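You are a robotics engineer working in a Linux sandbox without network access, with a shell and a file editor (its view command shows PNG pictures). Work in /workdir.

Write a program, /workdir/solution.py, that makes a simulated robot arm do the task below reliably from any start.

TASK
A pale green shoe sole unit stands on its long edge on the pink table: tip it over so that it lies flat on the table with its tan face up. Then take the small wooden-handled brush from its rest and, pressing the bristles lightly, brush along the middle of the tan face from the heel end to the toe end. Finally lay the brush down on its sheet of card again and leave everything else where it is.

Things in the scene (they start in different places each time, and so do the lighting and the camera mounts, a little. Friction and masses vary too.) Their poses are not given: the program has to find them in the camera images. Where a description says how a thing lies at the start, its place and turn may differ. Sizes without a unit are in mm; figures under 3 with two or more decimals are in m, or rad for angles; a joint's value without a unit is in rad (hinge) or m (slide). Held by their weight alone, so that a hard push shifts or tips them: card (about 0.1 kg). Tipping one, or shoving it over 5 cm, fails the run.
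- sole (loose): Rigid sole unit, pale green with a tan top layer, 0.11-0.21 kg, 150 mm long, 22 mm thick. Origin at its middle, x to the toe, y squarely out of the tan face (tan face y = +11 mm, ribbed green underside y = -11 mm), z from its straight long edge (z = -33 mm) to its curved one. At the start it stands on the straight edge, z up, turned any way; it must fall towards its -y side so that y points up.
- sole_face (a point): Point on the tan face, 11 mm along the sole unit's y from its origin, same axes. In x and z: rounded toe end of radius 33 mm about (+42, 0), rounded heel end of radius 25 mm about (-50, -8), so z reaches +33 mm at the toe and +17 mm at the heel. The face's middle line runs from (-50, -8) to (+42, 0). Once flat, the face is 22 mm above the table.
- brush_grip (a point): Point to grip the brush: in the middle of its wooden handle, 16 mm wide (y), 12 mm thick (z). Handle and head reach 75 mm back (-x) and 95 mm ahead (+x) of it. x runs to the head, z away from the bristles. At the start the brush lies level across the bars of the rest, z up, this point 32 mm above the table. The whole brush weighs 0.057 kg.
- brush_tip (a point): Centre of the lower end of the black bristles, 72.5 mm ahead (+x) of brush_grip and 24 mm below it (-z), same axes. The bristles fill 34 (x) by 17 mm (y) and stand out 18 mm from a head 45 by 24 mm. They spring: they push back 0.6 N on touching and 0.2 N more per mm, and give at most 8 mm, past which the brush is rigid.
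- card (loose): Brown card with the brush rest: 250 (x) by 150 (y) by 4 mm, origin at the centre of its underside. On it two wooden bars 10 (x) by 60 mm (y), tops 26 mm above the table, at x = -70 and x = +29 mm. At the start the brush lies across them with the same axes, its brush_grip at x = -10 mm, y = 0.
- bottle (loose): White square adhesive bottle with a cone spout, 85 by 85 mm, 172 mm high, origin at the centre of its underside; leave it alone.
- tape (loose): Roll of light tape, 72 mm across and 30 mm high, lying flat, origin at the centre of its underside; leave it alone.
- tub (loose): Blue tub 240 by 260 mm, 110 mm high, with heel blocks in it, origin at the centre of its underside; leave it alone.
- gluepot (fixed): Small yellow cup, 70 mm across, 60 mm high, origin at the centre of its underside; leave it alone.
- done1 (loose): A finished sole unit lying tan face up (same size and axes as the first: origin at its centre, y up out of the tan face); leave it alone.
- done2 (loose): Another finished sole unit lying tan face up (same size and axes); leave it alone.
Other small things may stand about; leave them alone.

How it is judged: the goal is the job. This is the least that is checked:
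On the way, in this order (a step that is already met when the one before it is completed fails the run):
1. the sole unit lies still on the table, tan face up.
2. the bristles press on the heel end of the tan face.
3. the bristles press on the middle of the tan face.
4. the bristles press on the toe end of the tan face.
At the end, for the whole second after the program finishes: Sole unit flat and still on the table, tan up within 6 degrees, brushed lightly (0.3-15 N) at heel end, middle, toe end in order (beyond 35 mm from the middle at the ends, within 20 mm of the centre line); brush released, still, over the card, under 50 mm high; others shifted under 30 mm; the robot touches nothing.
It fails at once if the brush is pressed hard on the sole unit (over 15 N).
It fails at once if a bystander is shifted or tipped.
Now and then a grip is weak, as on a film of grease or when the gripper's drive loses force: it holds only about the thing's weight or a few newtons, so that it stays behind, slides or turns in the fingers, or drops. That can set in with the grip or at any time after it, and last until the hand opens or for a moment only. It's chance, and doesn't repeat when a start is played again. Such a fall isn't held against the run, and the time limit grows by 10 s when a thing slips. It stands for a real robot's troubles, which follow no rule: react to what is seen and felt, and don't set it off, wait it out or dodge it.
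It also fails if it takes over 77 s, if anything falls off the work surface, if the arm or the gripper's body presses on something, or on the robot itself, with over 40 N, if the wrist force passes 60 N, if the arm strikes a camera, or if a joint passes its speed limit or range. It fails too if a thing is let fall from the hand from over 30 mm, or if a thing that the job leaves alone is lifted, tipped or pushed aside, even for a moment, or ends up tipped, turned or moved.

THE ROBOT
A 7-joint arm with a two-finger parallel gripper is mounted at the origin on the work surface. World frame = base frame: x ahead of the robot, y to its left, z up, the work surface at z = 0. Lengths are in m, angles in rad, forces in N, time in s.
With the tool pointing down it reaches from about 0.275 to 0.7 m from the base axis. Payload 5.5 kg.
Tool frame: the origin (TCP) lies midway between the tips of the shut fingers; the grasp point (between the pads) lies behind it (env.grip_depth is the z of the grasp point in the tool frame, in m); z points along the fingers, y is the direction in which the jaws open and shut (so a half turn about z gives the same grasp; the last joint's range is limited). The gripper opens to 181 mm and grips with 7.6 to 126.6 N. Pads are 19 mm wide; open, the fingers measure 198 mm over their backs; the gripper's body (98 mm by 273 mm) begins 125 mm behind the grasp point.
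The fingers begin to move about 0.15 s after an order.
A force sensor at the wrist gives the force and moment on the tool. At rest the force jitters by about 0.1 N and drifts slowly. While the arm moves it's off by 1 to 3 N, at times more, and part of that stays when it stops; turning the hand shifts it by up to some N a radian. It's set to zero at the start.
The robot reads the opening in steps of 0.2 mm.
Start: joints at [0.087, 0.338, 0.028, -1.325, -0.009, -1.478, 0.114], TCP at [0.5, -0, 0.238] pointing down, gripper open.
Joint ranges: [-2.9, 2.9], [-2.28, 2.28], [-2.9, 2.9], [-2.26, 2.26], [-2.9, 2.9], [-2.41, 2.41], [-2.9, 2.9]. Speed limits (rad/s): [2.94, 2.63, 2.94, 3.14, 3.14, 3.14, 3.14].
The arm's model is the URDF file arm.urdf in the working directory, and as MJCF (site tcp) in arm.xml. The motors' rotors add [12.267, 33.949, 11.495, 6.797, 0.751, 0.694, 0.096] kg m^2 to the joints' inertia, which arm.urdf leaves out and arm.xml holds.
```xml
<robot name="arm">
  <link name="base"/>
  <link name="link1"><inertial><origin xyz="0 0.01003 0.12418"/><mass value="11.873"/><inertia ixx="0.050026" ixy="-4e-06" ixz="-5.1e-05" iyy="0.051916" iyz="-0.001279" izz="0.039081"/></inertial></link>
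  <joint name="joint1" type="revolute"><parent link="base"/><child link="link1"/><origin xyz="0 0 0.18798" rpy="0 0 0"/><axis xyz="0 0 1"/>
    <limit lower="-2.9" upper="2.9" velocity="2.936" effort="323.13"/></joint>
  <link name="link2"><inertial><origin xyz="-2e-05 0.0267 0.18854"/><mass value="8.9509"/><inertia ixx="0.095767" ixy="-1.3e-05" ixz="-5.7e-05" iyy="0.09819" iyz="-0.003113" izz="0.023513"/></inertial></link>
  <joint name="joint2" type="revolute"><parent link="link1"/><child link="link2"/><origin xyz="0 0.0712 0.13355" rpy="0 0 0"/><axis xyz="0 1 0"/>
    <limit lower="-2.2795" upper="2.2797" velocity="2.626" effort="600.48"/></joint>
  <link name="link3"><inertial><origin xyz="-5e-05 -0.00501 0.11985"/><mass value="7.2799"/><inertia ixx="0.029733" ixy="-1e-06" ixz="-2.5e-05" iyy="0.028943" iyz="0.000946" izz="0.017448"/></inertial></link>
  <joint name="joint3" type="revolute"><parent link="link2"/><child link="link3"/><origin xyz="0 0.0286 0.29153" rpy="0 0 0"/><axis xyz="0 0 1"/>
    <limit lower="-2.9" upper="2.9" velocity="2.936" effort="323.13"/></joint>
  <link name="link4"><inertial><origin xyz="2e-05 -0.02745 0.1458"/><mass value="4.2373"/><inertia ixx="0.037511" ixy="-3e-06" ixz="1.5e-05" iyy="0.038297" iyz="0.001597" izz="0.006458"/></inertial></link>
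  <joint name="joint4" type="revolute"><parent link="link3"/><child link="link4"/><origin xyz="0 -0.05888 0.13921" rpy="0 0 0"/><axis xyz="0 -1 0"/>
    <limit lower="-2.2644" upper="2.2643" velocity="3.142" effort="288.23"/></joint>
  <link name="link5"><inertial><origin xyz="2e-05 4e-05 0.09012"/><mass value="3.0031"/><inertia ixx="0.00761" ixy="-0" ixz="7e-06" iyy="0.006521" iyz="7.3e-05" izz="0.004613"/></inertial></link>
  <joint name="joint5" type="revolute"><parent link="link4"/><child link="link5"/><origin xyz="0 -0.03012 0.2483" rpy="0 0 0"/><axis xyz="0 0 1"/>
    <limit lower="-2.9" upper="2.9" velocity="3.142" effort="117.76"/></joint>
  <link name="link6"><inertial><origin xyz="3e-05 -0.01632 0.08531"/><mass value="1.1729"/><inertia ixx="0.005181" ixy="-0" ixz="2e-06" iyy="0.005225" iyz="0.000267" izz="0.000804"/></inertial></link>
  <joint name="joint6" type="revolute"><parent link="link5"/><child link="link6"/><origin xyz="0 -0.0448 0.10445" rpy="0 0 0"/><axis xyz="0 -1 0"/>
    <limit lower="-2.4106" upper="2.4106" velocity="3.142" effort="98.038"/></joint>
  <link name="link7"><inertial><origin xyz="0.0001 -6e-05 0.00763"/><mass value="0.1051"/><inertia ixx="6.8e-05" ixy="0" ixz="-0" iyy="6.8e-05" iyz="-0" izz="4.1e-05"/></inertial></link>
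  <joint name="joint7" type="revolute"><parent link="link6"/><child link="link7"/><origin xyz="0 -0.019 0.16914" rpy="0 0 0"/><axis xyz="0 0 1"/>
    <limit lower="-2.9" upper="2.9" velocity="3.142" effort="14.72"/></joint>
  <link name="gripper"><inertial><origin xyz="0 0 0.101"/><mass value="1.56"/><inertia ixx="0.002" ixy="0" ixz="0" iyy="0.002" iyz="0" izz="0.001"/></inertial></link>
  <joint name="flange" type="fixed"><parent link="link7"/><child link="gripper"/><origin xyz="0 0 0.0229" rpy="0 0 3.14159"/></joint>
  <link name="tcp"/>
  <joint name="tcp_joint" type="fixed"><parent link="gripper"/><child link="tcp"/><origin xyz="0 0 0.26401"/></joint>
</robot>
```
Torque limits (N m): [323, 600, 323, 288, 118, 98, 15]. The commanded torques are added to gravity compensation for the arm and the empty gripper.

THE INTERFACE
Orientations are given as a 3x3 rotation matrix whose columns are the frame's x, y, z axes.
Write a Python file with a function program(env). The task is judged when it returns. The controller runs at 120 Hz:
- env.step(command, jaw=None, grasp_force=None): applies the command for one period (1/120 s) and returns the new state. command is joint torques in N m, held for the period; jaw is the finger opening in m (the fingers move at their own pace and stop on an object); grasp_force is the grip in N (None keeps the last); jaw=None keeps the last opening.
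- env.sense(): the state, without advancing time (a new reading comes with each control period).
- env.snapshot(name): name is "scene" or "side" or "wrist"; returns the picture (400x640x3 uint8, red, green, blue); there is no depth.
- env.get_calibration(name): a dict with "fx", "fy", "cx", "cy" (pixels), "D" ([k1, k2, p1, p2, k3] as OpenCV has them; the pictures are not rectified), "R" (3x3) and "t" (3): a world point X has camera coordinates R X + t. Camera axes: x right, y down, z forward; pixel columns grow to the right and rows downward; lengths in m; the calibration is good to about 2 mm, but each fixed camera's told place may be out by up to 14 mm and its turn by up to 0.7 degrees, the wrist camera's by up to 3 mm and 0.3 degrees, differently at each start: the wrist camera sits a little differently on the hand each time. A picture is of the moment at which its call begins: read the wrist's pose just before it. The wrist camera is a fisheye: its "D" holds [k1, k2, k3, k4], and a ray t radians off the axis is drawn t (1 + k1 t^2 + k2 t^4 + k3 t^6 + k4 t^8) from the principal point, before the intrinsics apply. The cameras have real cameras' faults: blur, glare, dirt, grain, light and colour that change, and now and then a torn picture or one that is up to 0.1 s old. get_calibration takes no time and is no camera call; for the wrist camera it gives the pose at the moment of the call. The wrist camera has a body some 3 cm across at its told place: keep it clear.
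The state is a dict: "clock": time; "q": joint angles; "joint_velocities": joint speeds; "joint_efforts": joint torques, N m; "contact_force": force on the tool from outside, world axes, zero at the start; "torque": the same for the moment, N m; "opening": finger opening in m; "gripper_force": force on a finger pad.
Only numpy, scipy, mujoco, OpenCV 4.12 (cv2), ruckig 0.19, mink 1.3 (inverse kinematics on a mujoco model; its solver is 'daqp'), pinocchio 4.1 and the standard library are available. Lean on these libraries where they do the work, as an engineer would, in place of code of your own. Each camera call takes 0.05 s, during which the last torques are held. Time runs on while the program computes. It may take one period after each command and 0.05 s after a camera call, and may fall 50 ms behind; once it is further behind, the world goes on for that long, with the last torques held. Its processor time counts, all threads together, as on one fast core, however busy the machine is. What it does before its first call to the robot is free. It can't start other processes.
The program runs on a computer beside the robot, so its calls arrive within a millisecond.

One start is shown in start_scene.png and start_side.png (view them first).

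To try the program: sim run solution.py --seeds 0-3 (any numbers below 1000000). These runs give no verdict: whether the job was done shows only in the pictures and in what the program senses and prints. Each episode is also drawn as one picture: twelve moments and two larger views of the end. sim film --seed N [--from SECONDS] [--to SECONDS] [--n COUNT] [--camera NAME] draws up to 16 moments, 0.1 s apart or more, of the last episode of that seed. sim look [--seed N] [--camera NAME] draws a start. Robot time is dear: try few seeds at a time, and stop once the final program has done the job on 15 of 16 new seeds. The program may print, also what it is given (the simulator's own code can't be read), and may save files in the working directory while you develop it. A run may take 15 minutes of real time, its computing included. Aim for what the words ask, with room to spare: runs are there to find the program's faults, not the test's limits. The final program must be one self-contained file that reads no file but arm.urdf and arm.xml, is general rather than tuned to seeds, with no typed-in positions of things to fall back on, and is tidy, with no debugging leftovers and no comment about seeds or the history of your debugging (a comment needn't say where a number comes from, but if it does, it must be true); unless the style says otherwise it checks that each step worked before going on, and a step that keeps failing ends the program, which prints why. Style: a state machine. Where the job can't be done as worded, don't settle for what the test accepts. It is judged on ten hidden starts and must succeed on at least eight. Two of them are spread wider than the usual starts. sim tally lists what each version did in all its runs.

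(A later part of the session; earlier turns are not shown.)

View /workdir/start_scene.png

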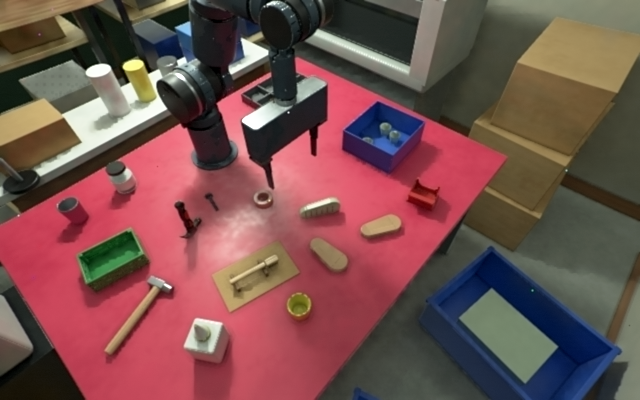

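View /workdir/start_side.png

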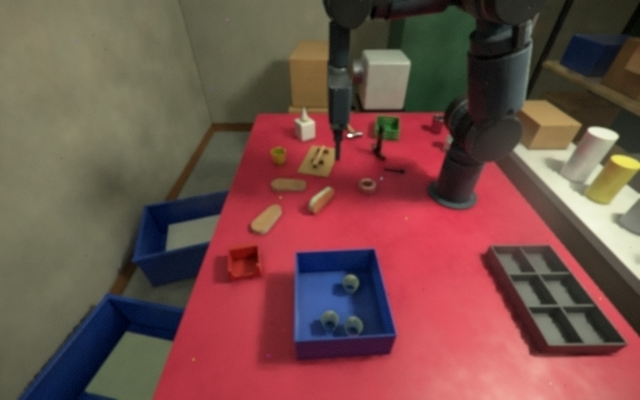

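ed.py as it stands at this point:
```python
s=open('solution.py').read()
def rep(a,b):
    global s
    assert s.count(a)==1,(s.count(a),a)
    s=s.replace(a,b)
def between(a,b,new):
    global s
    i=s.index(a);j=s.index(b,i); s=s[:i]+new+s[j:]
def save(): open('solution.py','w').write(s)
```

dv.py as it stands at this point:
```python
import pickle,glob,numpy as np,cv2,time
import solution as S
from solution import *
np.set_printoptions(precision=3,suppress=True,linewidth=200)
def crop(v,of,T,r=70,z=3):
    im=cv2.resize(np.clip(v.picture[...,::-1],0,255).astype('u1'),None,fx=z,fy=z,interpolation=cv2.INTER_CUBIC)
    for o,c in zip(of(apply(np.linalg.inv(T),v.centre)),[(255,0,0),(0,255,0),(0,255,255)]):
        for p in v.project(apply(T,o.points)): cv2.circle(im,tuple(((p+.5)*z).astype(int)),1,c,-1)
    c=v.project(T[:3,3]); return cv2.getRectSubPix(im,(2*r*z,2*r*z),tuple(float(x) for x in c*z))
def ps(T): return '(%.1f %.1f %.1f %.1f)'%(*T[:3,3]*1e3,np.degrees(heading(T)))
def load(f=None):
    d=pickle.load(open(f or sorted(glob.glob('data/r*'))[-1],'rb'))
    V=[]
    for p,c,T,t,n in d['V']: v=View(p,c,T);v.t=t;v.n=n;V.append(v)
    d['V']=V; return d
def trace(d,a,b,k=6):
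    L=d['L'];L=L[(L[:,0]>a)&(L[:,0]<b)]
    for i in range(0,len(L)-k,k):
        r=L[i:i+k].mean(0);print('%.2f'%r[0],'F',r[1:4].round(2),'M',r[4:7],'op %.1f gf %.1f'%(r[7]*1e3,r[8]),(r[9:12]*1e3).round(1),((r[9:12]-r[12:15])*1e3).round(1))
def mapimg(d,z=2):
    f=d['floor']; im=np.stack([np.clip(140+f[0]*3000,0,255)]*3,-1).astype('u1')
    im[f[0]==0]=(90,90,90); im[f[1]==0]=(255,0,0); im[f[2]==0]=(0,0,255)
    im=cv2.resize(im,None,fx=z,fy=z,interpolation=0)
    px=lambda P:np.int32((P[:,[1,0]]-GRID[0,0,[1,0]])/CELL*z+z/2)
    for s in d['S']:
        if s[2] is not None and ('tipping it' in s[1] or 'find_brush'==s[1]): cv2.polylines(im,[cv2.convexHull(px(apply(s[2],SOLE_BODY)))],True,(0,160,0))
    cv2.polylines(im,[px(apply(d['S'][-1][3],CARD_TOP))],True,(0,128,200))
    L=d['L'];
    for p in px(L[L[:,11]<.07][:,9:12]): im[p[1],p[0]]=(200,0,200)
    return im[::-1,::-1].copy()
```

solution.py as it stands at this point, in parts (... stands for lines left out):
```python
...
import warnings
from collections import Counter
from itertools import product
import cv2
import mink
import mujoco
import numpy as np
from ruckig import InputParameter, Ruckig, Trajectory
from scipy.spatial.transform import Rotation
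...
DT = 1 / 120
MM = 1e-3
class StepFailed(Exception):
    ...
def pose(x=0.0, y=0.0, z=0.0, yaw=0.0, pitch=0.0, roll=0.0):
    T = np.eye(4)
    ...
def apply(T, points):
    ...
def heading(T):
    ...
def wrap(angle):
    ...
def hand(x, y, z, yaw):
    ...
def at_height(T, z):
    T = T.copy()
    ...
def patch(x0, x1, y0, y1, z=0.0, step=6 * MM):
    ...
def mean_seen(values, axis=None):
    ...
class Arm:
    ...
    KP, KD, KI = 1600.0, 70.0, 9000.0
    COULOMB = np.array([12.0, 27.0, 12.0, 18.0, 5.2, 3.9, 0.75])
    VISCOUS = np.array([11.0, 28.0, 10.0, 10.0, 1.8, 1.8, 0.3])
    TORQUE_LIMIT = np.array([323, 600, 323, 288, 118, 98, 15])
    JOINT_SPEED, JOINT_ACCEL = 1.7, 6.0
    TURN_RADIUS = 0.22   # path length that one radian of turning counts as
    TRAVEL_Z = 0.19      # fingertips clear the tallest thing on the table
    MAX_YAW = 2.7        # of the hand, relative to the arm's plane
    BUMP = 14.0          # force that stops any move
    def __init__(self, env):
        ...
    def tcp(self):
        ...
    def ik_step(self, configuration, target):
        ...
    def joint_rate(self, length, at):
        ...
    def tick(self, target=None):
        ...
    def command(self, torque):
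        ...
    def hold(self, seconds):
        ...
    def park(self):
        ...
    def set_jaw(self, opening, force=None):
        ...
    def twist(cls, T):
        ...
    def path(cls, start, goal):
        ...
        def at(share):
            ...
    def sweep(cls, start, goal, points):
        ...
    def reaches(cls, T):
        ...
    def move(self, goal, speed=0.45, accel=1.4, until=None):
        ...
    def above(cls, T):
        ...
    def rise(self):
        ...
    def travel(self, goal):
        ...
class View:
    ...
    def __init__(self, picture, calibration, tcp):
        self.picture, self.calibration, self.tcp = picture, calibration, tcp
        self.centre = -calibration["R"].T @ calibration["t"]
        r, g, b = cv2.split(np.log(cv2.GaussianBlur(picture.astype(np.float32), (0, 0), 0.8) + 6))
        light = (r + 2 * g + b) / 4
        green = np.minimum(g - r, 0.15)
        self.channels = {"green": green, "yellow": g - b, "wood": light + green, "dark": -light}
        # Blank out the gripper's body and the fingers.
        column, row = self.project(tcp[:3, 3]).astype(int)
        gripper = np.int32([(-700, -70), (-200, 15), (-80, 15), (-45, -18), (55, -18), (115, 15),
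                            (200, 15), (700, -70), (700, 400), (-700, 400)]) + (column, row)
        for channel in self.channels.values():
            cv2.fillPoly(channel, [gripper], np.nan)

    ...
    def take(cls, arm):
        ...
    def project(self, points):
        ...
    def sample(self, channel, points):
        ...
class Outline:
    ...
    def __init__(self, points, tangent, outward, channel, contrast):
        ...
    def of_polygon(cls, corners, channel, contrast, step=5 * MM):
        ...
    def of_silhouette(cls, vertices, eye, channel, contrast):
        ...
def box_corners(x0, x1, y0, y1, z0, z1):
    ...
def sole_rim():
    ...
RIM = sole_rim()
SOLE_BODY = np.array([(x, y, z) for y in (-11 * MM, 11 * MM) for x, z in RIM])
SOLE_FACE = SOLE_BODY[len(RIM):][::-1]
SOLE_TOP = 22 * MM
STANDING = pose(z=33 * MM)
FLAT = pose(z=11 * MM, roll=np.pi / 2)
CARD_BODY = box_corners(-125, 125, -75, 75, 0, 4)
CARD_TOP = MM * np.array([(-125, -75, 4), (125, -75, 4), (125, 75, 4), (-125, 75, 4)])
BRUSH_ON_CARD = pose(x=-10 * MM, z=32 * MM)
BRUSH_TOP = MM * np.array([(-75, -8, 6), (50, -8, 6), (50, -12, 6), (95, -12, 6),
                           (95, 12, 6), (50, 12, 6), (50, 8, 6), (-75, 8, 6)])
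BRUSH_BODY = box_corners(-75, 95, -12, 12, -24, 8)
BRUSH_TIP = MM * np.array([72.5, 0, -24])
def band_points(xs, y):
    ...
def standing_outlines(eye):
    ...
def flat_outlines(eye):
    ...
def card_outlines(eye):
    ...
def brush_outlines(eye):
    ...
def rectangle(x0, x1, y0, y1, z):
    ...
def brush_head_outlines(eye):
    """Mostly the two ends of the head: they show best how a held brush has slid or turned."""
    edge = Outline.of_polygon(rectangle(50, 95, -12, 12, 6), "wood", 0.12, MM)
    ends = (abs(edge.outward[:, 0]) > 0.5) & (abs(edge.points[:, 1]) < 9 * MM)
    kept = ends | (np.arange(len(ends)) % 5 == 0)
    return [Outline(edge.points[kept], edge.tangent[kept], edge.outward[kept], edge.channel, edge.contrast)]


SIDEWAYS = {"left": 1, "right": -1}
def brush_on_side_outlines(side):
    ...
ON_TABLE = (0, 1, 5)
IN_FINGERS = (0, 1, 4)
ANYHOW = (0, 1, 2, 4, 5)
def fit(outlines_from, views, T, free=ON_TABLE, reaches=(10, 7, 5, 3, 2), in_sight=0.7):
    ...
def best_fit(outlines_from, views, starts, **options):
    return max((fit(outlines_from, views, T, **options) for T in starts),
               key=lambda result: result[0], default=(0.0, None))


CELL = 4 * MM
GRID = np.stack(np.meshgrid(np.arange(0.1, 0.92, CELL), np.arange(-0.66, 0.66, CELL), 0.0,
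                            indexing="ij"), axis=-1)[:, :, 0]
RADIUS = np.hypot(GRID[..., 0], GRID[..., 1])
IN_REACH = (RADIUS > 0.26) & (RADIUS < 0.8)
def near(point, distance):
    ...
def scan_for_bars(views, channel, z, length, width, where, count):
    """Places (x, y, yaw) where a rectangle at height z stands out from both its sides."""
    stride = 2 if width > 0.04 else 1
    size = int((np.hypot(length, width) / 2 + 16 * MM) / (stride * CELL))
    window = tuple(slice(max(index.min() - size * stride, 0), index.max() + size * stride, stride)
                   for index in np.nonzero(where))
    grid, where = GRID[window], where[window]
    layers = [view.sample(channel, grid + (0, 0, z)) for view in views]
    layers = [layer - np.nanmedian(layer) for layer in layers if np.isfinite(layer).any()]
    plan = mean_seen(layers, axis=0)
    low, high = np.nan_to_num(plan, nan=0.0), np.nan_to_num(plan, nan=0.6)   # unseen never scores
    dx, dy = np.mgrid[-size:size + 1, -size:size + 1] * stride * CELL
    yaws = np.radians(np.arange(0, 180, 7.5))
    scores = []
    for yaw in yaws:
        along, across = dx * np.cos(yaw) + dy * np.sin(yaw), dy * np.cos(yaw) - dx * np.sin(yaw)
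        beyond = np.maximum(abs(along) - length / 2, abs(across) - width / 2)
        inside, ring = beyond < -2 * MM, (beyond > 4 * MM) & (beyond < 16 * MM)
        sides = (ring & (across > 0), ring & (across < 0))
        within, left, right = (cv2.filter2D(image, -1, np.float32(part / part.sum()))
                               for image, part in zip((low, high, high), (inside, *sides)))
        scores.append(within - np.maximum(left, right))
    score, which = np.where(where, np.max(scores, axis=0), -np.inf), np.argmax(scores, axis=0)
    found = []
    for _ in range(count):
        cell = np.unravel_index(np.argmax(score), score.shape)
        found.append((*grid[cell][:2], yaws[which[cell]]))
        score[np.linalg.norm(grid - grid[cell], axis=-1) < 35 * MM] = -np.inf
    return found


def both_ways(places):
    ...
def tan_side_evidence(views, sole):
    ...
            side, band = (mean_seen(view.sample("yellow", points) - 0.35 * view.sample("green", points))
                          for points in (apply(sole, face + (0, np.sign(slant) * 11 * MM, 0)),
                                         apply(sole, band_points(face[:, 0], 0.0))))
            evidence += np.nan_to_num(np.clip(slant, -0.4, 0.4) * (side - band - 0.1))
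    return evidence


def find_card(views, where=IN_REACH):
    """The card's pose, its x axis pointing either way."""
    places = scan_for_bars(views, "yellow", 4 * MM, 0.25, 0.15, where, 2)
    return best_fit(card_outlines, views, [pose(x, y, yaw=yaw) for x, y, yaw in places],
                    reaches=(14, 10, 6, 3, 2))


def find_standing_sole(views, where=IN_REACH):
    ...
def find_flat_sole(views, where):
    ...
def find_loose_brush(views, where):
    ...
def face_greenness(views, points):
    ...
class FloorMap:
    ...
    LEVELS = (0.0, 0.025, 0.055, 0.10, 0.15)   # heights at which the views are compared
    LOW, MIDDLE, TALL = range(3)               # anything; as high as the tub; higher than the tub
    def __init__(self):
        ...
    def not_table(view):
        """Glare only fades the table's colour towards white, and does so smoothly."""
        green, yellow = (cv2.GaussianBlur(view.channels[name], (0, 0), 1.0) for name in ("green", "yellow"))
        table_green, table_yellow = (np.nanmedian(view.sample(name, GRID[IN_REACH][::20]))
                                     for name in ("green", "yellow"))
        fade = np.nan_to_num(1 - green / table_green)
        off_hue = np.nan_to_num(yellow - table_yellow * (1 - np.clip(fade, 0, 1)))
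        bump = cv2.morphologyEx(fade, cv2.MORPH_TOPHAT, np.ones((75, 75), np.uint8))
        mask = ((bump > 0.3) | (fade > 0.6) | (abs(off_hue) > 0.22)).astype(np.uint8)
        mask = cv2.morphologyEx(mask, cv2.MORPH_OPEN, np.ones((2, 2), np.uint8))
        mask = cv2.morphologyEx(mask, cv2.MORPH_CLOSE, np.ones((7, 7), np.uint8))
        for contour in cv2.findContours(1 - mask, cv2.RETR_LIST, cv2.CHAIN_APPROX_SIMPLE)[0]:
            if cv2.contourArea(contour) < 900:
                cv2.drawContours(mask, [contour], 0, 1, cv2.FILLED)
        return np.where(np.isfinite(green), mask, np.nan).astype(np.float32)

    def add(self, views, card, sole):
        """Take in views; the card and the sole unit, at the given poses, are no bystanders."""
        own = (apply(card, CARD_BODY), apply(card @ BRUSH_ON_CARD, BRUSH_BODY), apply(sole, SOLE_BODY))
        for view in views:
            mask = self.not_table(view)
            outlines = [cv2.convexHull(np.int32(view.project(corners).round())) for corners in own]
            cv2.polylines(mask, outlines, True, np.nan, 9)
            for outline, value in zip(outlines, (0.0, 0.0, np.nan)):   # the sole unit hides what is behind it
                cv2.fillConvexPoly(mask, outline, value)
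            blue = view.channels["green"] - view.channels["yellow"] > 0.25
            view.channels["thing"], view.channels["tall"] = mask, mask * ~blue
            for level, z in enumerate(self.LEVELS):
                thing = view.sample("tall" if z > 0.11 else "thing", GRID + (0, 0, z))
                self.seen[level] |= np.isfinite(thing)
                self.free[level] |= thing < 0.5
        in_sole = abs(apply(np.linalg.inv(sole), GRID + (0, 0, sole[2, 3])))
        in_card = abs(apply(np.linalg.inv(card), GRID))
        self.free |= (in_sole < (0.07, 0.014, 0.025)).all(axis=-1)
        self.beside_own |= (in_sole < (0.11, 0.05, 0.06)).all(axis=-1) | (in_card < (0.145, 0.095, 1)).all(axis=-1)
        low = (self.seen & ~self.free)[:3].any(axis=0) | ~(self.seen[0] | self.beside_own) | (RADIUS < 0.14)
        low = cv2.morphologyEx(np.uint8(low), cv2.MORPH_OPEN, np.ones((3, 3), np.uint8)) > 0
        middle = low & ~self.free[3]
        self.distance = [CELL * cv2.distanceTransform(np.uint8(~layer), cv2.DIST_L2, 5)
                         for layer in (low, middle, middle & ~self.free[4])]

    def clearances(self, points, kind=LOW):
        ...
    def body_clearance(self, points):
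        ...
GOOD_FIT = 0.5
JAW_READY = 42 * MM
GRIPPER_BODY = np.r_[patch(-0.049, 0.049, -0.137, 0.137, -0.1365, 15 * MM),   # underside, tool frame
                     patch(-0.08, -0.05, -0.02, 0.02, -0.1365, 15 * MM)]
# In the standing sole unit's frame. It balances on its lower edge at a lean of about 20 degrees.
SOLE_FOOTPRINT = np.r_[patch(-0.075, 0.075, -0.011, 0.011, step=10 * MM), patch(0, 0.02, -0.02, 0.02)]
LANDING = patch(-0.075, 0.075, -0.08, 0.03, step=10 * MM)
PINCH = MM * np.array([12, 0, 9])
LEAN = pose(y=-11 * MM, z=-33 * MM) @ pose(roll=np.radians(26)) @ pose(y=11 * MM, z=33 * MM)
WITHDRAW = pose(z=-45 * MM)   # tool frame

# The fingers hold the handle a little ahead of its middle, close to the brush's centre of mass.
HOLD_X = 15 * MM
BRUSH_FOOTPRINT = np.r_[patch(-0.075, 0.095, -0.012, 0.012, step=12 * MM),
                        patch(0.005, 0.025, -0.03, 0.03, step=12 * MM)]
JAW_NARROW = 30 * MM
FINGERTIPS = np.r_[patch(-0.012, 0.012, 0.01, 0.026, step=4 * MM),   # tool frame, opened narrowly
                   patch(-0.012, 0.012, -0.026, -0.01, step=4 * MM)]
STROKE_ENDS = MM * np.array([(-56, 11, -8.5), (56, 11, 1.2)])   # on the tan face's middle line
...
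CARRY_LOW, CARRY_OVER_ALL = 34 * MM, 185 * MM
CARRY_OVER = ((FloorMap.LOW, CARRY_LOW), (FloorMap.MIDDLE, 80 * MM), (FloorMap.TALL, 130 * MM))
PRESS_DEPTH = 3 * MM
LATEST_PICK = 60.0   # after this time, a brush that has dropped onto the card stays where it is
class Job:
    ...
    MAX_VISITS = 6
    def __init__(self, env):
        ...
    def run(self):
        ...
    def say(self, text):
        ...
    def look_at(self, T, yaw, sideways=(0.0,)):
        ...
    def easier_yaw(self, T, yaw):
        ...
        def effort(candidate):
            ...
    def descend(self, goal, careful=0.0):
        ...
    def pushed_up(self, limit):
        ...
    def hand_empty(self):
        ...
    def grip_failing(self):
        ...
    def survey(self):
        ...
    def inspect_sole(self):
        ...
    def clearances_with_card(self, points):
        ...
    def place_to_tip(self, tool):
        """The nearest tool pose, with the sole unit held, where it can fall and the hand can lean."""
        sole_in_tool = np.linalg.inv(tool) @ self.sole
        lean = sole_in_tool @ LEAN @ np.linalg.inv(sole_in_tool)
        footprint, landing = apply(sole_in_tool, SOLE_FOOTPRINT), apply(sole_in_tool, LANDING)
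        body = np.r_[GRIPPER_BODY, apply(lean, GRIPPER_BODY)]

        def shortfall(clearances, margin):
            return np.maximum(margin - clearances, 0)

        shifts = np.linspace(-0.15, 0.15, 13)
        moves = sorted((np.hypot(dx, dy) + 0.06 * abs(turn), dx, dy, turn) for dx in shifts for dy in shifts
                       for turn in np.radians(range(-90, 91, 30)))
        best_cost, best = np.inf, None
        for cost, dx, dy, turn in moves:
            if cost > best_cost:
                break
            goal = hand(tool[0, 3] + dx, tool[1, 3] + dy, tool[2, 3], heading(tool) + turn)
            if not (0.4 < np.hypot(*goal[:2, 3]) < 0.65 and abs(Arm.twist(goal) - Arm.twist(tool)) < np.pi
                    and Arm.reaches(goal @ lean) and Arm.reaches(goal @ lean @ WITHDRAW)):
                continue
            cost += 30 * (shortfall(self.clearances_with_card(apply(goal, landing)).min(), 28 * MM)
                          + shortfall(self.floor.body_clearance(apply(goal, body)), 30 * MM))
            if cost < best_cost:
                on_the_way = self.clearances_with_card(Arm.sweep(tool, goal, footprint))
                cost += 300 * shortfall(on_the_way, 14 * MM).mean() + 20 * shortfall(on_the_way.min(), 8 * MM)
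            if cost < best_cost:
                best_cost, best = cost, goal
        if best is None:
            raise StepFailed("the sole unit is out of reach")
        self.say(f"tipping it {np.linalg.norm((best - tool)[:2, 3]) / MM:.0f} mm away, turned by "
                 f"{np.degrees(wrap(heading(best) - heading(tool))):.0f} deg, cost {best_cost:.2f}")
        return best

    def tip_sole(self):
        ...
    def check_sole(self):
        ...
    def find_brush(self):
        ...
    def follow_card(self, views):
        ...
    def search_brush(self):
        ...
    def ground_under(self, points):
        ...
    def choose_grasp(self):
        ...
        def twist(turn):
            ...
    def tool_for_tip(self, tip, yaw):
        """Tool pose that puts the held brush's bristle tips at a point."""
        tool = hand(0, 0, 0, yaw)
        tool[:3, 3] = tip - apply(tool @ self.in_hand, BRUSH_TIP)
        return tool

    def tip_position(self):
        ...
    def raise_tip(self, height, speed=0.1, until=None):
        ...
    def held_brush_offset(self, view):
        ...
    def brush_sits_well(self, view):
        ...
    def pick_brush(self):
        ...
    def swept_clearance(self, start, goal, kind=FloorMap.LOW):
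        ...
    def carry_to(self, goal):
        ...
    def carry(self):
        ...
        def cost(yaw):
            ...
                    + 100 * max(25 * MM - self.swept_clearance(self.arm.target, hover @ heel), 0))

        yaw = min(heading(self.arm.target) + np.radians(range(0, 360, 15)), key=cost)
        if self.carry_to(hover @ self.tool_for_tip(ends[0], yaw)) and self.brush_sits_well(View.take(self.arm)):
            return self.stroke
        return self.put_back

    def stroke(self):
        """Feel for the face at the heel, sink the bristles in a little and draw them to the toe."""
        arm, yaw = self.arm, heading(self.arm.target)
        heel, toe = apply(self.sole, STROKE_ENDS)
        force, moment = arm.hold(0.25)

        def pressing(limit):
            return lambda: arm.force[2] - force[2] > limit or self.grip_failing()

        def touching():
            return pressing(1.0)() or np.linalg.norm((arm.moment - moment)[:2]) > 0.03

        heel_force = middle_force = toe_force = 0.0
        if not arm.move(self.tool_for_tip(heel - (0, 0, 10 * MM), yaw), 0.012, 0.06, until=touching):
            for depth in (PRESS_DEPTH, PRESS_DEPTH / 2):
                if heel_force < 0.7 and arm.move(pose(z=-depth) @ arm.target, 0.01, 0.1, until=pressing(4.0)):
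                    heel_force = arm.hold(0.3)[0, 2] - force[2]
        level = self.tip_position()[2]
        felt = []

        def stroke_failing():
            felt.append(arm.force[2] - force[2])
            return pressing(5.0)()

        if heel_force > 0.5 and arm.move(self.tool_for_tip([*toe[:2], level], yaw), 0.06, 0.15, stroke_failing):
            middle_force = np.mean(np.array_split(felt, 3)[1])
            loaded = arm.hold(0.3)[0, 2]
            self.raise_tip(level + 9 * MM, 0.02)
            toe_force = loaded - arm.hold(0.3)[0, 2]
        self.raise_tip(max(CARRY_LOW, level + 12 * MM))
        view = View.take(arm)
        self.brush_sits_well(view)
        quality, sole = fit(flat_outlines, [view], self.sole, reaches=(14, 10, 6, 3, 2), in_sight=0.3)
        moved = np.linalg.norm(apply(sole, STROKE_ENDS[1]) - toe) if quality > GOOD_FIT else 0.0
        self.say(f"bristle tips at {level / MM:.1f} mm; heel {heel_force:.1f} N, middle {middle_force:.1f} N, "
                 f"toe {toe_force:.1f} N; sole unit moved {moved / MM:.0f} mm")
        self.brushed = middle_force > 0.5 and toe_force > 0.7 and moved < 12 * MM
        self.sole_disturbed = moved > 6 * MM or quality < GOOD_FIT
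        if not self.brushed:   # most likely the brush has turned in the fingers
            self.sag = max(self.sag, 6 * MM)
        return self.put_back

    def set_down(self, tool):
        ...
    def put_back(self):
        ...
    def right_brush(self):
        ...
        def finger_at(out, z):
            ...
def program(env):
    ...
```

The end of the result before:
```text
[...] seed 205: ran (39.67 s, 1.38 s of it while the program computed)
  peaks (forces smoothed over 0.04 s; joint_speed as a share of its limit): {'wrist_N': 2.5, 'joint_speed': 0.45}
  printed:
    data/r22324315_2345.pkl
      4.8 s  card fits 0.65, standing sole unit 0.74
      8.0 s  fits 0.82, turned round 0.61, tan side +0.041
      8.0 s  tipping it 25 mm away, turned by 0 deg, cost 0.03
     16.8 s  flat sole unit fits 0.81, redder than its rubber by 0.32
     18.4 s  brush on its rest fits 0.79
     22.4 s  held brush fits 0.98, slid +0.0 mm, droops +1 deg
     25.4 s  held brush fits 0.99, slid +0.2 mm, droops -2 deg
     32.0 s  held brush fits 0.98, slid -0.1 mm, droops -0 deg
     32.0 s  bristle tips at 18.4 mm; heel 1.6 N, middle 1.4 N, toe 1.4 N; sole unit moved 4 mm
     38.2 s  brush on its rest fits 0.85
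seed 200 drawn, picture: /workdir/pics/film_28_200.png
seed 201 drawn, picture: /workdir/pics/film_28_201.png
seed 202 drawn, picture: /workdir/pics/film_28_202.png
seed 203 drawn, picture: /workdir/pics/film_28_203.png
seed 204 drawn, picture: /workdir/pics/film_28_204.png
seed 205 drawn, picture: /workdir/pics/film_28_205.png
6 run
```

```bash
cd /workdir; python3 -c "
from dv import *
trace(load('data/r22307940_1671.pkl'),24.1,25.2,3);print();trace(load('data/r22307940_5264.pkl'),25.5,26.1,3)"
```

```text
24.12 F [-0.18 -0.01 -0.76] M [-0.01   0.004 -0.003] op 15.8 gf 25.0 [536.4 144.9  46.4] [-0.2  0.5 -0.1]
24.14 F [-0.23  0.05 -0.44] M [-0.008  0.005  0.001] op 15.8 gf 25.0 [536.4 144.9  46.4] [-0.2  0.5 -0.1]
24.17 F [-0.04 -0.13 -0.43] M [-0.002  0.002  0.008] op 15.8 gf 25.0 [536.4 144.9  46.4] [-0.2  0.5 -0.1]
24.19 F [-0.27 -0.1  -0.65] M [-0.006  0.005 -0.008] op 15.8 gf 25.0 [536.4 144.9  46.4] [-0.2  0.5 -0.1]
24.22 F [-0.21  0.01 -0.66] M [-0.007 -0.    -0.003] op 15.8 gf 25.0 [536.4 144.9  46.4] [-0.2  0.5 -0.1]
24.24 F [-0.22 -0.02 -0.74] M [-0.007  0.001  0.001] op 15.8 gf 25.0 [536.4 144.9  46.4] [-0.2  0.5 -0.1]
24.27 F [-0.3  -0.06 -0.74] M [-0.008 -0.     0.   ] op 15.8 gf 25.0 [536.4 144.9  46.4] [-0.2  0.5 -0.1]
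24.39 F [-0.18 -0.05 -0.56] M [-0.006  0.01  -0.007] op 15.8 gf 25.0 [536.4 144.9  46.4] [-0.2  0.5 -0.1]
24.42 F [-0.11 -0.03 -0.57] M [0.003 0.009 0.   ] op 15.8 gf 25.0 [536.4 144.9  46.4] [-0.2  0.5 -0.1]
24.44 F [-0.24 -0.14 -0.57] M [-0.004  0.003 -0.005] op 15.8 gf 25.0 [536.4 144.9  46.4] [-0.2  0.5 -0.1]
24.47 F [-0.12  0.08 -0.58] M [-0.004  0.003 -0.005] op 15.8 gf 25.0 [536.4 144.9  46.4] [-0.2  0.5 -0.1]
24.49 F [-0.05 -0.09 -0.58] M [-0.003  0.001  0.004] op 15.8 gf 25.0 [536.4 144.9  46.4] [-0.3  0.5 -0.1]
24.52 F [-0.2  -0.02 -0.57] M [-0.013 -0.001 -0.001] op 15.8 gf 25.0 [536.4 144.9  46.4] [-0.2  0.5 -0.1]
24.54 F [-0.28 -0.07 -0.62] M [-0.005 -0.002 -0.002] op 15.8 gf 25.0 [536.4 144.9  46.4] [-0.2  0.5 -0.1]
24.57 F [-0.07  0.04 -0.52] M [-0.009 -0.006  0.003] op 15.8 gf 25.0 [536.4 144.9  46.4] [-0.2  0.5 -0.1]
24.59 F [-0.14 -0.13 -0.59] M [-0.007  0.    -0.006] op 15.8 gf 25.0 [536.4 144.9  46.4] [-0.2  0.5 -0.1]
24.62 F [-0.14 -0.11 -0.62] M [-0.01  -0.002 -0.003] op 15.8 gf 25.0 [536.4 144.9  46.4] [-0.2  0.5 -0.1]
24.64 F [-0.25 -0.06 -0.52] M [-0.01   0.001  0.008] op 15.8 gf 25.0 [536.4 144.9  46.4] [-0.2  0.5 -0.1]
24.67 F [-0.18  0.06 -0.52] M [-0.007  0.008 -0.01 ] op 15.8 gf 25.0 [536.4 144.9  46.4] [-0.2  0.5 -0.1]
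24.69 F [-0.19 -0.07 -0.64] M [-0.001  0.005  0.006] op 15.8 gf 25.0 [536.4 144.9  46.4] [-0.2  0.5 -0.1]
24.72 F [-0.06 -0.01 -0.63] M [-0.008  0.004 -0.004] op 15.8 gf 25.0 [536.4 144.9  46.4] [-0.2  0.5 -0. ]
24.74 F [-0.12  0.02 -0.18] M [-0.002 -0.005  0.004] op 15.8 gf 25.0 [536.4 144.9  46.4] [-0.2  0.5  0. ]
24.77 F [-0.15  0.03 -0.38] M [-0.006 -0.005 -0.002] op 15.8 gf 25.0 [536.4 144.9  46.3] [-0.3  0.5  0. ]
24.79 F [-0.23  0.78 -0.21] M [ 0.036  0.03  -0.002] op 15.8 gf 25.0 [536.4 144.8  46.2] [-0.3  0.4  0. ]
24.82 F [ 0.28 -0.1  -0.19] M [-0.036 -0.027  0.002] op 15.8 gf 25.0 [536.5 144.6  46.1] [-0.2  0.2  0.1]
24.84 F [-0.25  0.02 -0.69] M [-0.03   0.049 -0.002] op 15.8 gf 25.0 [536.5 144.5  46.1] [-0.2  0.1  0.1]
24.87 F [ 0.08  0.02 -0.44] M [-0.011 -0.022 -0.001] op 15.8 gf 25.0 [536.5 144.5  46.1] [-0.1  0.1  0.1]
24.89 F [-0.12  0.1  -0.68] M [-0.004  0.002  0.001] op 15.8 gf 25.0 [536.5 144.5  46.1] [-0.1  0.1  0.1]
24.92 F [-0.36 -0.13 -0.05] M [-0.016  0.025 -0.001] op 15.8 gf 25.0 [536.6 144.5  46.1] [-0.1  0.1  0.2]
24.94 F [-0.1   0.3   0.07] M [ 0.002 -0.025 -0.004] op 15.8 gf 25.0 [536.7 144.4  45.9] [0.  0.  0.2]
24.97 F [-0.18  0.12 -0.67] M [-0.     0.008 -0.001] op 15.8 gf 25.0 [536.7 144.4  45.7] [0.1 0.  0.1]
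24.99 F [ 0.22 -0.01 -0.39] M [-0.002  0.01  -0.004] op 15.8 gf 25.0 [536.7 144.3  45.4] [ 0.1 -0.1 -0. ]
25.02 F [-0.04 -0.25 -0.54] M [-0.005  0.012 -0.014] op 15.8 gf 25.0 [536.7 144.3  45.2] [ 0.1 -0.1 -0. ]
25.04 F [-0.07  0.01 -0.34] M [-0.001  0.01   0.007] op 15.8 gf 25.0 [536.7 144.3  44.9] [ 0.1 -0.1 -0. ]
25.07 F [ 0.16 -0.2  -0.6 ] M [-0.029  0.015  0.005] op 15.8 gf 25.0 [536.7 144.3  44.7] [ 0.  -0.1 -0.1]
25.09 F [-0.15  0.15 -0.43] M [ 0.02  -0.006  0.006] op 15.8 gf 25.0 [536.7 144.3  44.4] [ 0.1 -0.1 -0. ]
25.12 F [ 0.11 -0.08 -0.51] M [-0.01  -0.009  0.001] op 15.8 gf 25.0 [536.7 144.4  44.2] [ 0.  -0.1 -0. ]
25.14 F [-0.2  -0.33 -0.54] M [-0.002  0.013 -0.009] op 15.8 gf 25.0 [536.7 144.4  43.9] [ 0.  -0.1 -0. ]
25.17 F [-0.13 -0.02 -0.62] M [0.001 0.008 0.012] op 15.8 gf 25.0 [536.7 144.4  43.7] [ 0.  -0.1 -0. ]

25.52 F [-0.32 -0.12 -0.6 ] M [-0.01   0.01   0.002] op 15.8 gf 25.0 [525.9 107.8  46.5] [-0.  -0.2 -0. ]
25.54 F [-0.14 -0.08 -0.78] M [-0.002  0.018  0.   ] op 15.8 gf 25.0 [525.9 107.8  46.5] [-0.  -0.2 -0. ]
25.57 F [-0.21 -0.27 -0.64] M [ 0.     0.012 -0.004] op 15.8 gf 25.0 [525.9 107.8  46.5] [-0.  -0.2 -0. ]
25.59 F [-0.27 -0.17 -0.61] M [-0.     0.015  0.004] op 15.8 gf 25.0 [525.9 107.8  46.5] [-0.  -0.2 -0. ]
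25.62 F [-0.43 -0.12 -0.68] M [-0.006  0.003 -0.008] op 15.8 gf 25.0 [525.9 107.8  46.5] [-0.  -0.2 -0. ]
25.64 F [-0.27 -0.13 -0.73] M [-0.002  0.007  0.011] op 15.8 gf 25.0 [525.9 107.8  46.5] [-0.  -0.2 -0. ]
25.67 F [-0.05 -0.25 -0.69] M [-0.001  0.001  0.001] op 15.8 gf 25.0 [525.9 107.8  46.5] [-0.  -0.1 -0. ]
25.69 F [-0.24 -0.11 -0.69] M [0.    0.013 0.001] op 15.8 gf 25.0 [525.9 107.8  46.5] [-0.  -0.2 -0. ]
25.72 F [-0.26 -0.14 -0.72] M [-0.011  0.009 -0.003] op 15.8 gf 25.0 [525.9 107.8  46.5] [-0.  -0.2 -0. ]
25.74 F [-0.23 -0.03 -0.67] M [-0.007  0.025  0.004] op 15.8 gf 25.0 [525.9 107.8  46.5] [-0.  -0.2  0. ]
25.77 F [-0.28 -0.14 -0.71] M [-0.005  0.015 -0.005] op 15.8 gf 25.0 [525.9 107.8  46.5] [-0.  -0.2  0. ]
25.79 F [-0.38 -0.32 -0.5 ] M [-0.028  0.049 -0.001] op 15.8 gf 25.0 [525.9 107.8  46.5] [-0.  -0.2  0.1]
25.82 F [ 0.22 -0.09 -0.59] M [ 0.01  -0.036 -0.006] op 15.8 gf 25.0 [525.9 107.8  46.5] [ 0.  -0.1  0.1]
25.84 F [-0.07 -0.18 -0.86] M [-0.005  0.008 -0.002] op 15.8 gf 25.0 [525.9 107.8  46.5] [ 0.  -0.1  0.1]
25.87 F [-0.25 -0.08 -0.69] M [ 0.001  0.019 -0.001] op 15.8 gf 25.0 [525.9 107.8  46.5] [ 0.  -0.2  0.2]
25.89 F [-0.29 -0.21 -0.34] M [-0.013  0.033  0.011] op 15.8 gf 25.0 [526.  107.8  46.5] [ 0.1 -0.1  0.2]
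25.92 F [ 0.1  -0.11 -0.51] M [ 0.005 -0.001 -0.005] op 15.8 gf 25.0 [526.1 107.8  46.4] [ 0.2 -0.1  0.2]
25.94 F [ 0.01 -0.15 -0.73] M [ 0.001  0.006 -0.004] op 15.8 gf 25.0 [526.1 107.9  46.2] [ 0.2 -0.1  0.2]
25.97 F [-0.05 -0.33 -0.55] M [0.006 0.005 0.003] op 15.8 gf 25.0 [526.1 107.9  45.9] [ 0.2 -0.1  0.1]
25.99 F [-0.22 -0.46 -0.62] M [-0.009  0.013 -0.011] op 15.8 gf 25.0 [526.  107.8  45.7] [ 0.1 -0.1  0. ]
26.02 F [-0.3  -0.38 -0.66] M [-0.007  0.019 -0.003] op 15.8 gf 25.0 [526.  107.8  45.4] [ 0.1 -0.1  0. ]
26.04 F [-0.11 -0.31 -0.68] M [-0.006  0.006  0.005] op 15.8 gf 25.0 [526.  107.9  45.1] [ 0.1 -0.1  0. ]
26.07 F [-0.2  -0.37 -0.82] M [-0.005  0.003 -0.001] op 15.8 gf 25.0 [526.  107.8  44.9] [ 0.1 -0.1 -0. ]
```

```bash
cd /workdir; python3 - <<'E'
from ed import *
between("    def stroke(self)","        self.raise_tip(max(",'''    def press_in(self, deepest, unloaded):
        """Lower the bristles onto the face and sink them in a little; returns the force they feel."""
        arm, force = self.arm, 0.0

        def touching():
            # The moment shows a touch soonest, but the joints jolt it as they begin to move.
            extra_force, extra_moment = arm.force - unloaded[0], arm.moment - unloaded[1]
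            under_way = arm.target[2, 3] < start - 1.5 * MM
            return extra_force[2] > 1.0 or (under_way and np.hypot(*extra_moment[:2]) > 0.03) or self.grip_failing()

        for _ in range(4):
            start, depth = arm.target[2, 3], PRESS_DEPTH / 2
            if force < 0.4:
                if start < deepest[2, 3] or arm.move(deepest, 0.012, 0.06, until=touching):
                    return 0.0
                depth = PRESS_DEPTH
            if not arm.move(pose(z=-depth) @ arm.target, 0.01, 0.1,
                            until=lambda: arm.force[2] - unloaded[0, 2] > 4.0 or self.grip_failing()):
                return 0.0
            force = arm.hold(0.3)[0, 2] - unloaded[0, 2]
            if force > 0.9:
                return force
        return 0.0

    def stroke(self):
        """Press the bristles on at the heel and draw them to the toe, feeling that they stay on."""
        arm, yaw = self.arm, heading(self.arm.target)
        heel, toe = apply(self.sole, STROKE_ENDS)
        unloaded = arm.hold(0.25)
        heel_force = self.press_in(self.tool_for_tip(heel - (0, 0, 10 * MM), yaw), unloaded)
        level, felt, middle_force, toe_force = self.tip_position()[2], [], 0.0, 0.0

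        def going_wrong():
            felt.append(arm.force[2] - unloaded[0, 2])
            return felt[-1] > 5.0 or self.grip_failing()

        if heel_force and arm.move(self.tool_for_tip([*toe[:2], level], yaw), 0.06, 0.15, going_wrong):
            middle_force = np.mean(np.array_split(felt, 3)[1])
            loaded = arm.hold(0.3)[0, 2]
            self.raise_tip(level + 9 * MM, 0.02)
            toe_force = loaded - arm.hold(0.3)[0, 2]
''')
rep("# The fingers hold the handle a little ahead of its middle, close to the brush's centre of mass.","# The fingers hold the handle a little towards the head, nearer to the brush's balance point.")
rep("        self.picture, self.calibration, self.tcp = picture, calibration, tcp\n","        self.calibration, self.tcp = calibration, tcp\n")
rep('''            blue = view.channels["green"] - view.channels["yellow"] > 0.25
''','''            blue = view.channels["green"] - view.channels["yellow"] > 0.25   # the tub, which is not tall
''')
rep('''        """Glare only fades the table's colour towards white, and does so smoothly."""''','''        """1 where a pixel shows a thing. Glare only fades the table towards white, and does so smoothly."""''')
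rep('''    layers = [layer - np.nanmedian(layer) for layer in layers if np.isfinite(layer).any()]
''','''    layers = [layer - np.nanmedian(layer) if np.isfinite(layer).any() else layer for layer in layers]
''')
rep("def find_card(views, where=IN_REACH):","def find_card(views):")
rep("0.25, 0.15, where, 2)","0.25, 0.15, IN_REACH, 2)")
rep('''    return max((fit(outlines_from, views, T, **options) for T in starts),
               key=lambda result: result[0], default=(0.0, None))''','''    return max((fit(outlines_from, views, T, **options) for T in starts), key=lambda result: result[0])''')
rep("deg, cost {best_cost:.2f}\")","deg\")")
save()
E
cat >> hook.py <<'E'
_vi=View.__init__
def _v(self,p,c,t): _vi(self,p,c,t); self.picture=p
View.__init__=_v
E
sed -i 's/v=View(p,c,T);/v=View(p,c,T);v.picture=p;/' dv.py
sim run solution.py --seeds 300-307 | tee final1.log| grep -v -e "s  [a-z_]*$" -e "held brush" -e printed
```

```text
seed 300: ran (46.3 s, 1.31 s of it while the program computed)
  peaks (forces smoothed over 0.04 s; joint_speed as a share of its limit): {'wrist_N': 2.6, 'joint_speed': 0.53}
      4.7 s  card fits 0.84, standing sole unit 0.74
      8.1 s  fits 0.80, turned round 0.46, tan side -0.017
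      8.2 s  tipping it 0 mm away, turned by 60 deg
     17.8 s  flat sole unit fits 0.87, redder than its rubber by 0.22
     19.6 s  brush on its rest fits 0.85
     35.7 s  bristle tips at 18.5 mm; heel 1.4 N, middle 1.2 N, toe 1.6 N; sole unit moved 3 mm
     44.8 s  brush on its rest fits 0.90
seed 301: ran (42.29 s, 1.29 s of it while the program computed)
  peaks (forces smoothed over 0.04 s; joint_speed as a share of its limit): {'wrist_N': 3.34, 'joint_speed': 0.5}
      4.7 s  card fits 0.83, standing sole unit 0.78
      7.4 s  fits 0.87, turned round 0.59, tan side +0.063
      7.5 s  tipping it 0 mm away, turned by 0 deg
     15.0 s  flat sole unit fits 0.91, redder than its rubber by 0.30
     16.7 s  brush on its rest fits 0.94
     32.4 s  bristle tips at 18.3 mm; heel 1.5 N, middle 1.4 N, toe 1.6 N; sole unit moved 1 mm
     40.8 s  brush on its rest fits 0.94
seed 302: ran (45.47 s, 1.27 s of it while the program computed)
  peaks (forces smoothed over 0.04 s; joint_speed as a share of its limit): {'wrist_N': 3.35, 'joint_speed': 0.51}
      4.7 s  card fits 0.92, standing sole unit 0.82
      7.6 s  fits 0.88, turned round 0.58, tan side +0.017
      7.6 s  tipping it 56 mm away, turned by -30 deg
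     16.4 s  flat sole unit fits 0.93, redder than its rubber by 0.29
     18.1 s  brush on its rest fits 0.90
     21.3 s  the grip on the brush failed
     23.6 s  brush on its rest fits 0.89
     37.2 s  bristle tips at 18.4 mm; heel 1.4 N, middle 1.4 N, toe 1.6 N; sole unit moved 3 mm
     44.0 s  brush on its rest fits 0.90
seed 303: ran (41.95 s, 1.27 s of it while the program computed)
  peaks (forces smoothed over 0.04 s; joint_speed as a share of its limit): {'wrist_N': 2.5, 'joint_speed': 0.54}
      4.7 s  card fits 0.90, standing sole unit 0.79
      8.0 s  fits 0.85, turned round 0.63, tan side -0.013
      8.1 s  tipping it 25 mm away, turned by 0 deg
     16.6 s  flat sole unit fits 0.88, redder than its rubber by 0.30
     19.1 s  brush on its rest fits 0.94
     33.2 s  bristle tips at 18.4 mm; heel 1.7 N, middle 1.8 N, toe 1.5 N; sole unit moved 4 mm
     40.4 s  brush on its rest fits 0.95
seed 304: ran (37.44 s, 1.24 s of it while the program computed)
  peaks (forces smoothed over 0.04 s; joint_speed as a share of its limit): {'wrist_N': 3.4, 'joint_speed': 0.53}
      4.7 s  card fits 0.79, standing sole unit 0.76
      7.7 s  fits 0.87, turned round 0.50, tan side +0.008
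      7.8 s  tipping it 35 mm away, turned by 0 deg
     16.0 s  flat sole unit fits 0.87, redder than its rubber by 0.24
     17.6 s  brush on its rest fits 0.79
     30.3 s  bristle tips at 17.7 mm; heel 1.8 N, middle 1.4 N, toe 1.8 N; sole unit moved 2 mm
     35.9 s  brush on its rest fits 0.82
seed 305: ran (59.55 s, 2.35 s of it while the program computed)
  peaks (forces smoothed over 0.04 s; joint_speed as a share of its limit): {'wrist_N': 2.89, 'joint_speed': 0.47}
      4.7 s  card fits 0.81, standing sole unit 0.52
      7.3 s  fits 0.75, turned round 0.45, tan side -0.010
      7.4 s  tipping it 50 mm away, turned by 0 deg
     10.8 s  the grip on the sole unit failed
     15.8 s  fits 0.75, turned round 0.46, tan side -0.007
     15.9 s  tipping it 0 mm away, turned by 0 deg
     23.5 s  flat sole unit fits 0.94, redder than its rubber by 0.28
     25.0 s  brush on its rest fits 0.56
     27.8 s  loose brush fits 0.56, bristles down
     45.8 s  bristle tips at 16.0 mm; heel 1.3 N, middle 1.2 N, toe 1.5 N; sole unit moved 1 mm
     55.2 s  brush on its rest fits 0.54
     58.0 s  loose brush fits 0.53, bristles down
seed 306: ran (45.2 s, 1.27 s of it while the program computed)
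  peaks (forces smoothed over 0.04 s; joint_speed as a share of its limit): {'wrist_N': 2.5, 'joint_speed': 0.54}
      4.7 s  card fits 0.60, standing sole unit 0.72
      7.8 s  fits 0.80, turned round 0.48, tan side +0.028
      7.9 s  tipping it 25 mm away, turned by 0 deg
     16.1 s  flat sole unit fits 0.96, redder than its rubber by 0.26
     18.1 s  brush on its rest fits 0.81
     34.7 s  bristle tips at 17.8 mm; heel 1.3 N, middle 1.3 N, toe 1.5 N; sole unit moved 2 mm
     43.7 s  brush on its rest fits 0.82
seed 307: ran (40.32 s, 1.41 s of it while the program computed)
  peaks (forces smoothed over 0.04 s; joint_speed as a share of its limit): {'wrist_N': 2.51, 'joint_speed': 0.47}
      4.8 s  card fits 0.73, standing sole unit 0.79
      8.4 s  fits 0.89, turned round 0.58, tan side +0.053
      8.5 s  tipping it 75 mm away, turned by 0 deg
     17.3 s  flat sole unit fits 0.94, redder than its rubber by 0.30
     19.0 s  brush on its rest fits 0.70
     32.1 s  bristle tips at 18.3 mm; heel 1.6 N, middle 1.5 N, toe 1.5 N; sole unit moved 2 mm
     38.8 s  brush on its rest fits 0.65
seed 300 drawn, picture: /workdir/pics/film_36_300.png
seed 301 drawn, picture: /workdir/pics/film_36_301.png
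seed 302 drawn, picture: /workdir/pics/film_36_302.png
seed 303 drawn, picture: /workdir/pics/film_36_303.png
seed 304 drawn, picture: /workdir/pics/film_36_304.png
seed 305 drawn, picture: /workdir/pics/film_36_305.png
seed 306 drawn, picture: /workdir/pics/film_36_306.png
seed 307 drawn, picture: /workdir/pics/film_36_307.png
8 run
```

View /workdir/pics/film_36_305.png

View /workdir/pics/film_36_300.png

```bash
cd /workdir; grep -e ^seed -e "carry$" -e "stroke$" final1.log | head -24
```

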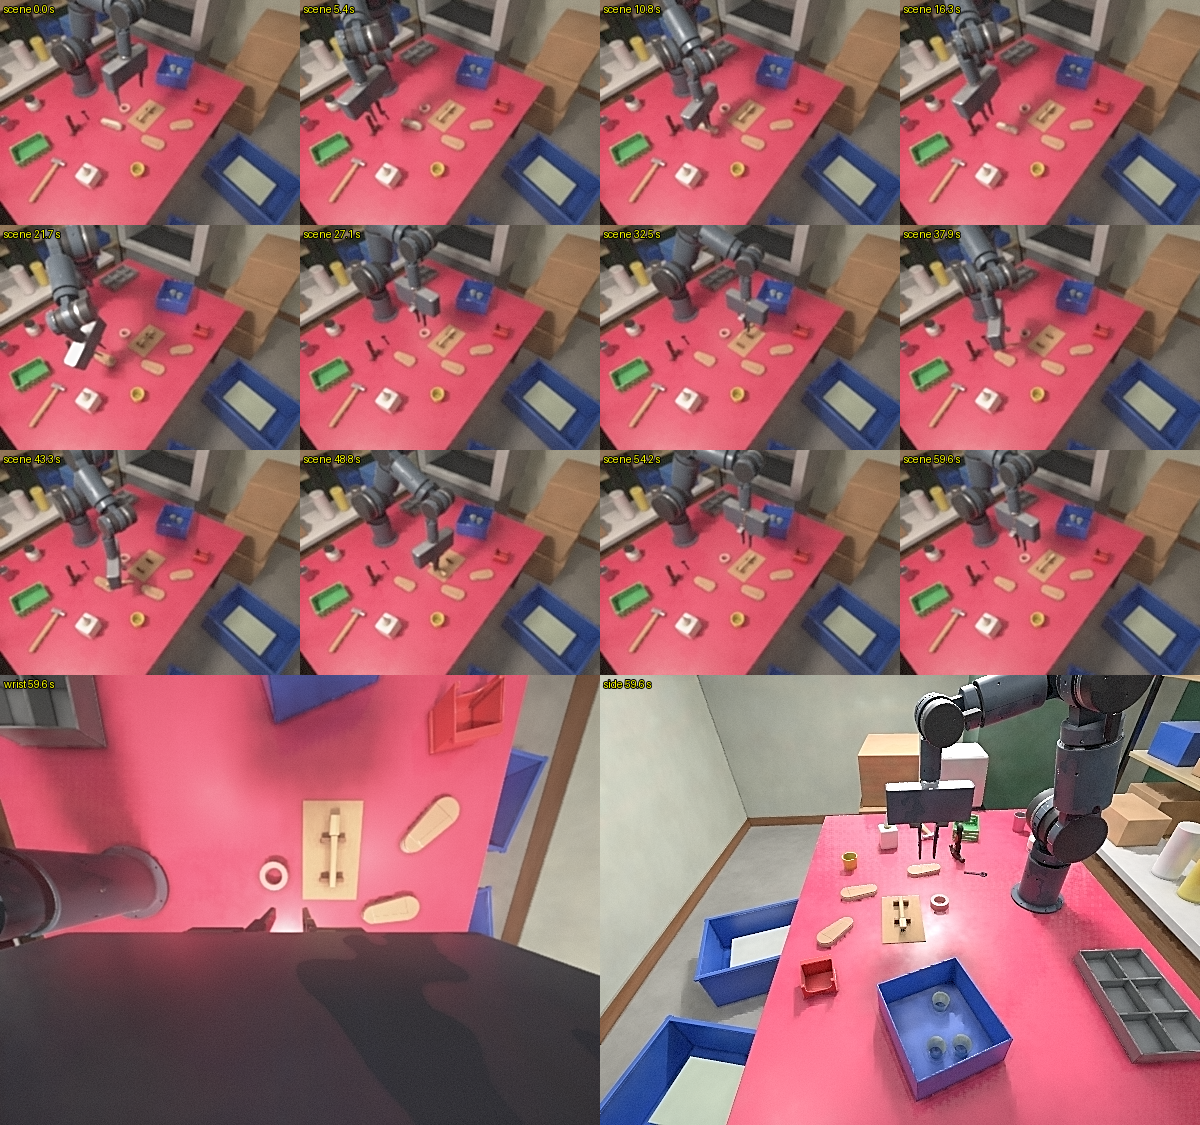

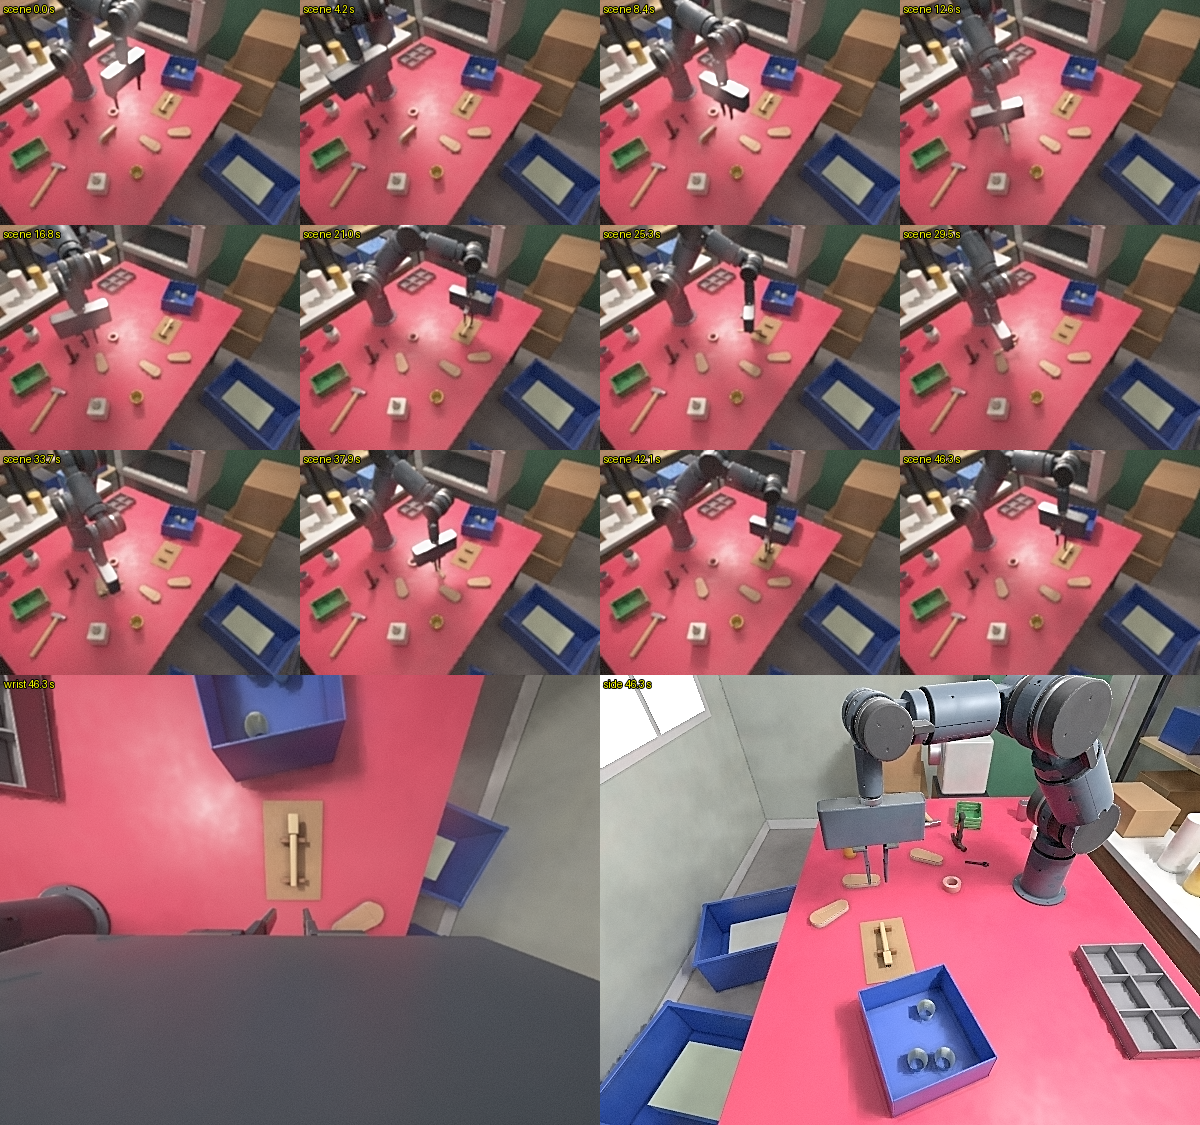

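```text
seed 300: ran (46.3 s, 1.31 s of it while the program computed)
     23.6 s  carry
     29.0 s  stroke
seed 301: ran (42.29 s, 1.29 s of it while the program computed)
     20.6 s  carry
     25.7 s  stroke
seed 302: ran (45.47 s, 1.27 s of it while the program computed)
     27.6 s  carry
     30.5 s  stroke
seed 303: ran (41.95 s, 1.27 s of it while the program computed)
     23.1 s  carry
     26.6 s  stroke
seed 304: ran (37.44 s, 1.24 s of it while the program computed)
     21.6 s  carry
     23.5 s  stroke
seed 305: ran (59.55 s, 2.35 s of it while the program computed)
     31.8 s  carry
     38.9 s  stroke
seed 306: ran (45.2 s, 1.27 s of it while the program computed)
     22.0 s  carry
     28.0 s  stroke
seed 307: ran (40.32 s, 1.41 s of it while the program computed)
     23.0 s  carry
     25.5 s  stroke
```

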